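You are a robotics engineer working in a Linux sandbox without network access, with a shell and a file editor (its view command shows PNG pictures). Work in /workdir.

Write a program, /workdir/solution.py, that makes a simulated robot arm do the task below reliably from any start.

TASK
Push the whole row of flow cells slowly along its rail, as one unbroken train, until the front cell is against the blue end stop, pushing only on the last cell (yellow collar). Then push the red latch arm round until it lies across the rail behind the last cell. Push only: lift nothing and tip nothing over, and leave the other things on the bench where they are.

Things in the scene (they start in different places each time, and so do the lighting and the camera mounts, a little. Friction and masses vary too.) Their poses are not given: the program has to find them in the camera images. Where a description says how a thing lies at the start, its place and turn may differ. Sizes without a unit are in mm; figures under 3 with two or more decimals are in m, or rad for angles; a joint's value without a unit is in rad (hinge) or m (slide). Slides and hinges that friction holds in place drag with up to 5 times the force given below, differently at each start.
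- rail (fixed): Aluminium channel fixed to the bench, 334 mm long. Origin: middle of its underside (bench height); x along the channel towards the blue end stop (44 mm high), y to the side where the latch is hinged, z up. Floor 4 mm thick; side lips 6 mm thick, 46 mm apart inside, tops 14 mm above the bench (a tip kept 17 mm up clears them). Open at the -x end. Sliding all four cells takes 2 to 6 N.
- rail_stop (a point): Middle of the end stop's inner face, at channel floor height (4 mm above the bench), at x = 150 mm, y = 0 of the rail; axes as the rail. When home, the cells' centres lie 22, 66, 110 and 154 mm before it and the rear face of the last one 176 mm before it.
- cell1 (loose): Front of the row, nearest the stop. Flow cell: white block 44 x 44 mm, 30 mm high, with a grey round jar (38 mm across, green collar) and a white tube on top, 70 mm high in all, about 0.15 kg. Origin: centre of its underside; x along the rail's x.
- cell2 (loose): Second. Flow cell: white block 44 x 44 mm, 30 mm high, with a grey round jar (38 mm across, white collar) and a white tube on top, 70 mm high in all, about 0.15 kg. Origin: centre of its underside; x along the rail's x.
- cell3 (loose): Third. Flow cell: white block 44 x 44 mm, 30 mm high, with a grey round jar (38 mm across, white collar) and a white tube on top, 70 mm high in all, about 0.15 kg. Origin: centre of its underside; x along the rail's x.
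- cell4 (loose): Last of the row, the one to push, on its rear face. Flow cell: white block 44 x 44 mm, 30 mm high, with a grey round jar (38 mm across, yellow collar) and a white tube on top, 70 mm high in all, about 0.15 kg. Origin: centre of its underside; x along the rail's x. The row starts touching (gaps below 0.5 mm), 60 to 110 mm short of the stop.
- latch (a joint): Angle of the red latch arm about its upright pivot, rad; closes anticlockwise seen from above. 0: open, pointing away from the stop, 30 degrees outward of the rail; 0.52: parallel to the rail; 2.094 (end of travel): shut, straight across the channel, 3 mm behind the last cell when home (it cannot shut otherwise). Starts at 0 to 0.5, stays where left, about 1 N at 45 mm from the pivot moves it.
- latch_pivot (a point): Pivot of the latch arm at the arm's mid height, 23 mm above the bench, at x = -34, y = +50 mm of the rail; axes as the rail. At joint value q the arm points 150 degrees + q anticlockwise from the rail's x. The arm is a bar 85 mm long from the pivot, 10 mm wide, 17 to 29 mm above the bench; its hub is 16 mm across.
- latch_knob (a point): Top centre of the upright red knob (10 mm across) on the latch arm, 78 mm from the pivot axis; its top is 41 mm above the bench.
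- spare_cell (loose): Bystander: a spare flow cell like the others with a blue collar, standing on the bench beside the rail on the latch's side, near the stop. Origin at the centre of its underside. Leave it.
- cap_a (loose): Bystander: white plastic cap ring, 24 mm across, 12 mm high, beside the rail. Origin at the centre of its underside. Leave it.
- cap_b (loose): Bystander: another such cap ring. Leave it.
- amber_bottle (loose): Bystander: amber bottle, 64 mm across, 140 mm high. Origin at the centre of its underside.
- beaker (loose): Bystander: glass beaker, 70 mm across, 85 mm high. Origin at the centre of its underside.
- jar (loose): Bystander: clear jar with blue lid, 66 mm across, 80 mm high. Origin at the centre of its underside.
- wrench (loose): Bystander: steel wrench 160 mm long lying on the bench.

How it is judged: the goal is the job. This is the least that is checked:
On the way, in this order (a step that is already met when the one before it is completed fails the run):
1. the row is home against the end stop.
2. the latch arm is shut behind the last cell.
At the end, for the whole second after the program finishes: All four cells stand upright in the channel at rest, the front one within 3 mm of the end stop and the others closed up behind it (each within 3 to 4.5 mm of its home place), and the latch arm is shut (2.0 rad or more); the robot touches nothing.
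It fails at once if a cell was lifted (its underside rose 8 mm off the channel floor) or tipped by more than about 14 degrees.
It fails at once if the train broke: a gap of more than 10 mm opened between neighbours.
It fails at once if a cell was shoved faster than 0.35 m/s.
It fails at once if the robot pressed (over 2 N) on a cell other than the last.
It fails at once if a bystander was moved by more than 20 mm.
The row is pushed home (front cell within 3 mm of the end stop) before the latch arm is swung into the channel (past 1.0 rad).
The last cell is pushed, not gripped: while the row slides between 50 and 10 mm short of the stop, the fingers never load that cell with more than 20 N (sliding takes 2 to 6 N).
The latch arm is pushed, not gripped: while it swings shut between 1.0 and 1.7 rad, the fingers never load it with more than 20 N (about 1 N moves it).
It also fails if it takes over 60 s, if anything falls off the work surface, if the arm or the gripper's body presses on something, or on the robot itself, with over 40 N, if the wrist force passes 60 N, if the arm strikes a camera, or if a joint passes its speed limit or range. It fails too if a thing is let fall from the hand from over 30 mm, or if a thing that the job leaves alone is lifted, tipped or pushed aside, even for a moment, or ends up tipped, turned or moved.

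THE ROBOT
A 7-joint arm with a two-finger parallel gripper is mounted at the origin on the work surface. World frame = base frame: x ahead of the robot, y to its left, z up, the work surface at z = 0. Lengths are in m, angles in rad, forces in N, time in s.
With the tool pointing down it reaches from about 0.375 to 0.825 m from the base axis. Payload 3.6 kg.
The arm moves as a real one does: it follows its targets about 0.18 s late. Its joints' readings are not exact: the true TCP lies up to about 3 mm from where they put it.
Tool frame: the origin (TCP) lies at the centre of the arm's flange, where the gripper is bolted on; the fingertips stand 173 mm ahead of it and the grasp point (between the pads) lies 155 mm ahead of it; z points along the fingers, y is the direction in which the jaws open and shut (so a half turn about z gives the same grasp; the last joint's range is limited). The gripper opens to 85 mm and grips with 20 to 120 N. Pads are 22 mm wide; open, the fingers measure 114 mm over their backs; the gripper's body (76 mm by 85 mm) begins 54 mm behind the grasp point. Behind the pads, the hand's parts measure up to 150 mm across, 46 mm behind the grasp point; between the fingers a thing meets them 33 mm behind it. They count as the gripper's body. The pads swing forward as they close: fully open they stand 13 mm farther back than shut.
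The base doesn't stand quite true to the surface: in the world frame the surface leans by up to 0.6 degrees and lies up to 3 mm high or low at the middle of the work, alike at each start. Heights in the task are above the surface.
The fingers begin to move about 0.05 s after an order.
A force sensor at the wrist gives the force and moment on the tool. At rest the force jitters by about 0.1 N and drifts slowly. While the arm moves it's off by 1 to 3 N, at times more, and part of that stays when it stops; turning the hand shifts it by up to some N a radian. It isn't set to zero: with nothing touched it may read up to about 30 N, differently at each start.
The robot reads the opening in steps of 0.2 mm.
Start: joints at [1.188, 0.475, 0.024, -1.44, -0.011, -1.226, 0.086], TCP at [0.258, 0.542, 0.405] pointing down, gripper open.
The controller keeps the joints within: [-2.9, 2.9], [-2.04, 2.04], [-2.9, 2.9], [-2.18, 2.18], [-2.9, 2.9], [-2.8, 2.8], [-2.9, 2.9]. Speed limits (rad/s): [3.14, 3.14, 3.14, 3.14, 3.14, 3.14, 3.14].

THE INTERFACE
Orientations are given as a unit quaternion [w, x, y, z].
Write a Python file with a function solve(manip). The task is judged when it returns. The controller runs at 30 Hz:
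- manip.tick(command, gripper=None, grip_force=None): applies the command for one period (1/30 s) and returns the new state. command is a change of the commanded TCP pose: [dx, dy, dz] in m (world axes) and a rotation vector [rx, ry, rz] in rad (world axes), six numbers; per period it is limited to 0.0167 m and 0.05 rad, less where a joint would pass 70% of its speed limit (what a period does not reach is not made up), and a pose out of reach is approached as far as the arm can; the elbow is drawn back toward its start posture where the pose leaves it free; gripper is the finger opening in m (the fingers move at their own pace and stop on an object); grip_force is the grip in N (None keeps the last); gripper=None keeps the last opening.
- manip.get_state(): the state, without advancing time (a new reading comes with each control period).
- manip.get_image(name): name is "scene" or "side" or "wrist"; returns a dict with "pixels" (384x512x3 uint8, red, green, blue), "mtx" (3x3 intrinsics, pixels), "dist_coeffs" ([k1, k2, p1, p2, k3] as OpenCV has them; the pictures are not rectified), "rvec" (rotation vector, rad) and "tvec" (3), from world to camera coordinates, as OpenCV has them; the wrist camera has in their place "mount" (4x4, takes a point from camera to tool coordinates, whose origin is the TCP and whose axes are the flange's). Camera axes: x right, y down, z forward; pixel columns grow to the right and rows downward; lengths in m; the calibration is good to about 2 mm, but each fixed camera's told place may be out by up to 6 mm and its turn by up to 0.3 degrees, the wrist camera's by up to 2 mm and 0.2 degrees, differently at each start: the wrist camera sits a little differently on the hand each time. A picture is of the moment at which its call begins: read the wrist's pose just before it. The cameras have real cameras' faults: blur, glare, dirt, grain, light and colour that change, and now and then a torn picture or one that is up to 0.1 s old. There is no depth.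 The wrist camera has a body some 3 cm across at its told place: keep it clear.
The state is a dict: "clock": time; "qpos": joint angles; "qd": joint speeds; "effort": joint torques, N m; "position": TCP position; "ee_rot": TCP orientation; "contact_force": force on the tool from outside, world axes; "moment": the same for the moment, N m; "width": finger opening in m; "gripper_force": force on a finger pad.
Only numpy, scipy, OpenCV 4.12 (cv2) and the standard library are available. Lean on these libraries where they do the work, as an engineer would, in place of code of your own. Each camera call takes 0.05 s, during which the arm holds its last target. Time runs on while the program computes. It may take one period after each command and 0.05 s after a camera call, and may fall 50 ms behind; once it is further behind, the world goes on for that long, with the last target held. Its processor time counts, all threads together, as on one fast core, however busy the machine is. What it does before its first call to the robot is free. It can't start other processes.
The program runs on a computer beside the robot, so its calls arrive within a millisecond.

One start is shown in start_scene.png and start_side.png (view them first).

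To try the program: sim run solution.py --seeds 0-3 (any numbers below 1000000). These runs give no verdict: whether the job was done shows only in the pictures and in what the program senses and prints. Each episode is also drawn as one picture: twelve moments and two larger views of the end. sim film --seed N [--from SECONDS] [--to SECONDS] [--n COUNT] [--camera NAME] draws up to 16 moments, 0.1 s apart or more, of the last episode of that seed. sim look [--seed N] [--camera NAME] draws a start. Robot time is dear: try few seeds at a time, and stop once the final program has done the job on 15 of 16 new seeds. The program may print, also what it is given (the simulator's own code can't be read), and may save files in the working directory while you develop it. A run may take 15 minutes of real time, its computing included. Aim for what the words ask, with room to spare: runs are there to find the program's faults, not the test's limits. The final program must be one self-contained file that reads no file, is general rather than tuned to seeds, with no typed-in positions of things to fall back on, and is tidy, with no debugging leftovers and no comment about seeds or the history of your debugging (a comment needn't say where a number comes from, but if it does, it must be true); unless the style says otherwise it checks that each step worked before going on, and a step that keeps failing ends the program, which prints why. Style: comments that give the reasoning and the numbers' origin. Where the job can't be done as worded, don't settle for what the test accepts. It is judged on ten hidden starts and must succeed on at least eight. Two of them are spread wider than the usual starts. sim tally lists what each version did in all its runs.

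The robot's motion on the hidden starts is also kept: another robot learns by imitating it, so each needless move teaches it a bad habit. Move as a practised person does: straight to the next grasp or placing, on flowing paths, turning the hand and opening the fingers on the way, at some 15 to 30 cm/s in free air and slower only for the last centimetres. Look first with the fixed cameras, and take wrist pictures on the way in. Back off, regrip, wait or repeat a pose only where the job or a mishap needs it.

View /workdir/start_scene.png

View /workdir/start_side.png

```bash
cd /workdir; ls -la; sim --help; nproc; python3 -c "import cv2,scipy,numpy;print(cv2.__version__,scipy.__version__,numpy.__version__)"; pip list 2>/dev/null
```

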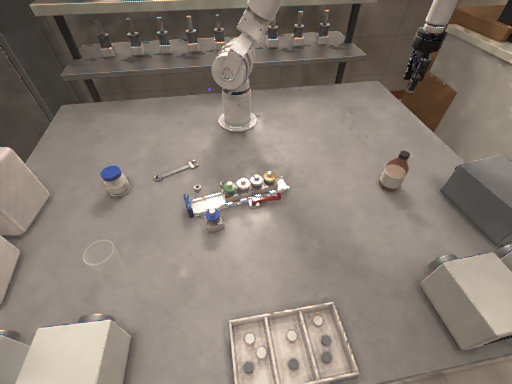

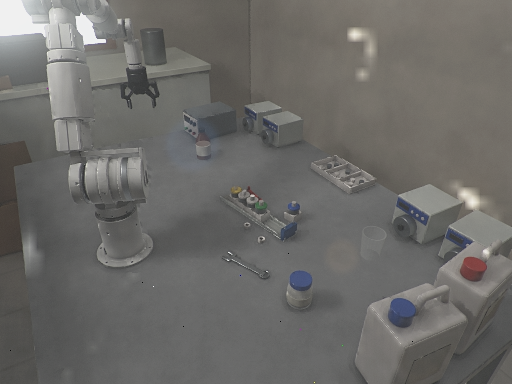

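```text
total 468
drwxr-xr-x  3 agent agent   4096 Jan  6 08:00 .
drwxr-xr-x 23 root  root    4096 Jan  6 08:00 ..
drwxr-xr-x  2 agent agent   4096 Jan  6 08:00 pics
-rw-r--r--  1 agent agent 226387 Jan  1  1970 start_scene.png
-rw-r--r--  1 agent agent 234382 Jan  1  1970 start_side.png
usage: sim [-h] {run,look,film,tally} ...

positional arguments:
  {run,look,film,tally}

options:
  -h, --help            show this help message and exit
4
4.12.0 1.16.1 2.3.5
```

```bash
cd /workdir; for c in run look film tally; do sim $c --help; done; ls pics; python3 -c "
import cv2
a=cv2.imread('start_scene.png')[150:250,160:310];b=cv2.imread('start_side.png')[165:265,190:340]
import numpy as np
cv2.imwrite('z.png',cv2.resize(np.vstack([a,b]),None,fx=6,fy=6,interpolation=cv2.INTER_CUBIC))"
```

View /workdir/z.png

```text
usage: sim run [-h] [--seeds SEEDS] [--film] program

positional arguments:
  program

options:
  -h, --help     show this help message and exit
  --seeds SEEDS
  --film
usage: sim look [-h] [--seed SEED] [--camera CAMERA]

options:
  -h, --help       show this help message and exit
  --seed SEED
  --camera CAMERA
usage: sim film [-h] [--seed SEED] [--from START] [--to STOP] [--n N]
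                [--camera CAMERA]

options:
  -h, --help       show this help message and exit
  --seed SEED
  --from START
  --to STOP
  --n N
  --camera CAMERA
usage: sim tally [-h] [program]

positional arguments:
  program

options:
  -h, --help  show this help message and exit
```

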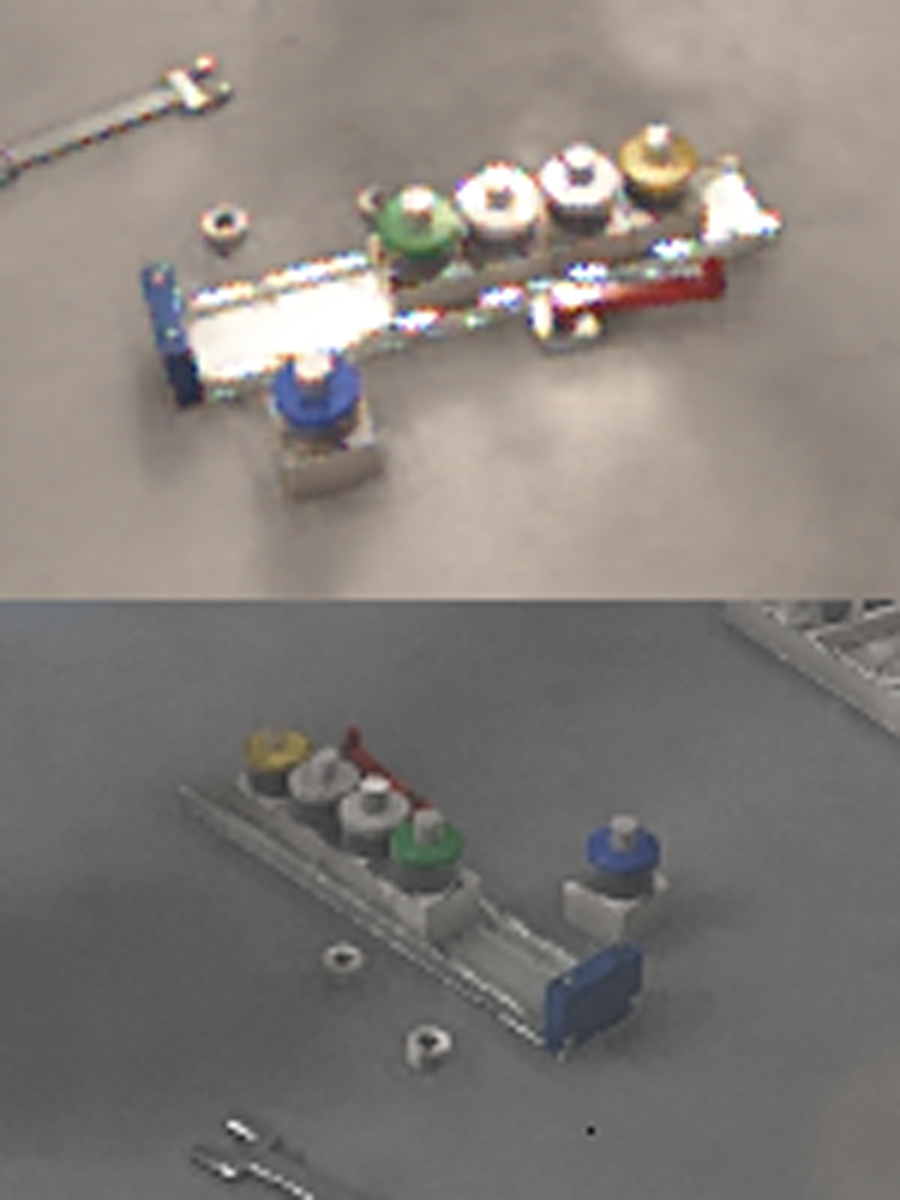

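```bash
cd /workdir; for s in 1 2 3 4 5 6; do sim look --seed $s; done; sim look --seed 1 --camera wrist; ls pics
```

```text
picture: /workdir/pics/look_1.png
picture: /workdir/pics/look_2.png
picture: /workdir/pics/look_3.png
picture: /workdir/pics/look_4.png
picture: /workdir/pics/look_5.png
picture: /workdir/pics/look_6.png
picture: /workdir/pics/look_7.png
look_1.png
look_2.png
look_3.png
look_4.png
look_5.png
look_6.png
look_7.png
```

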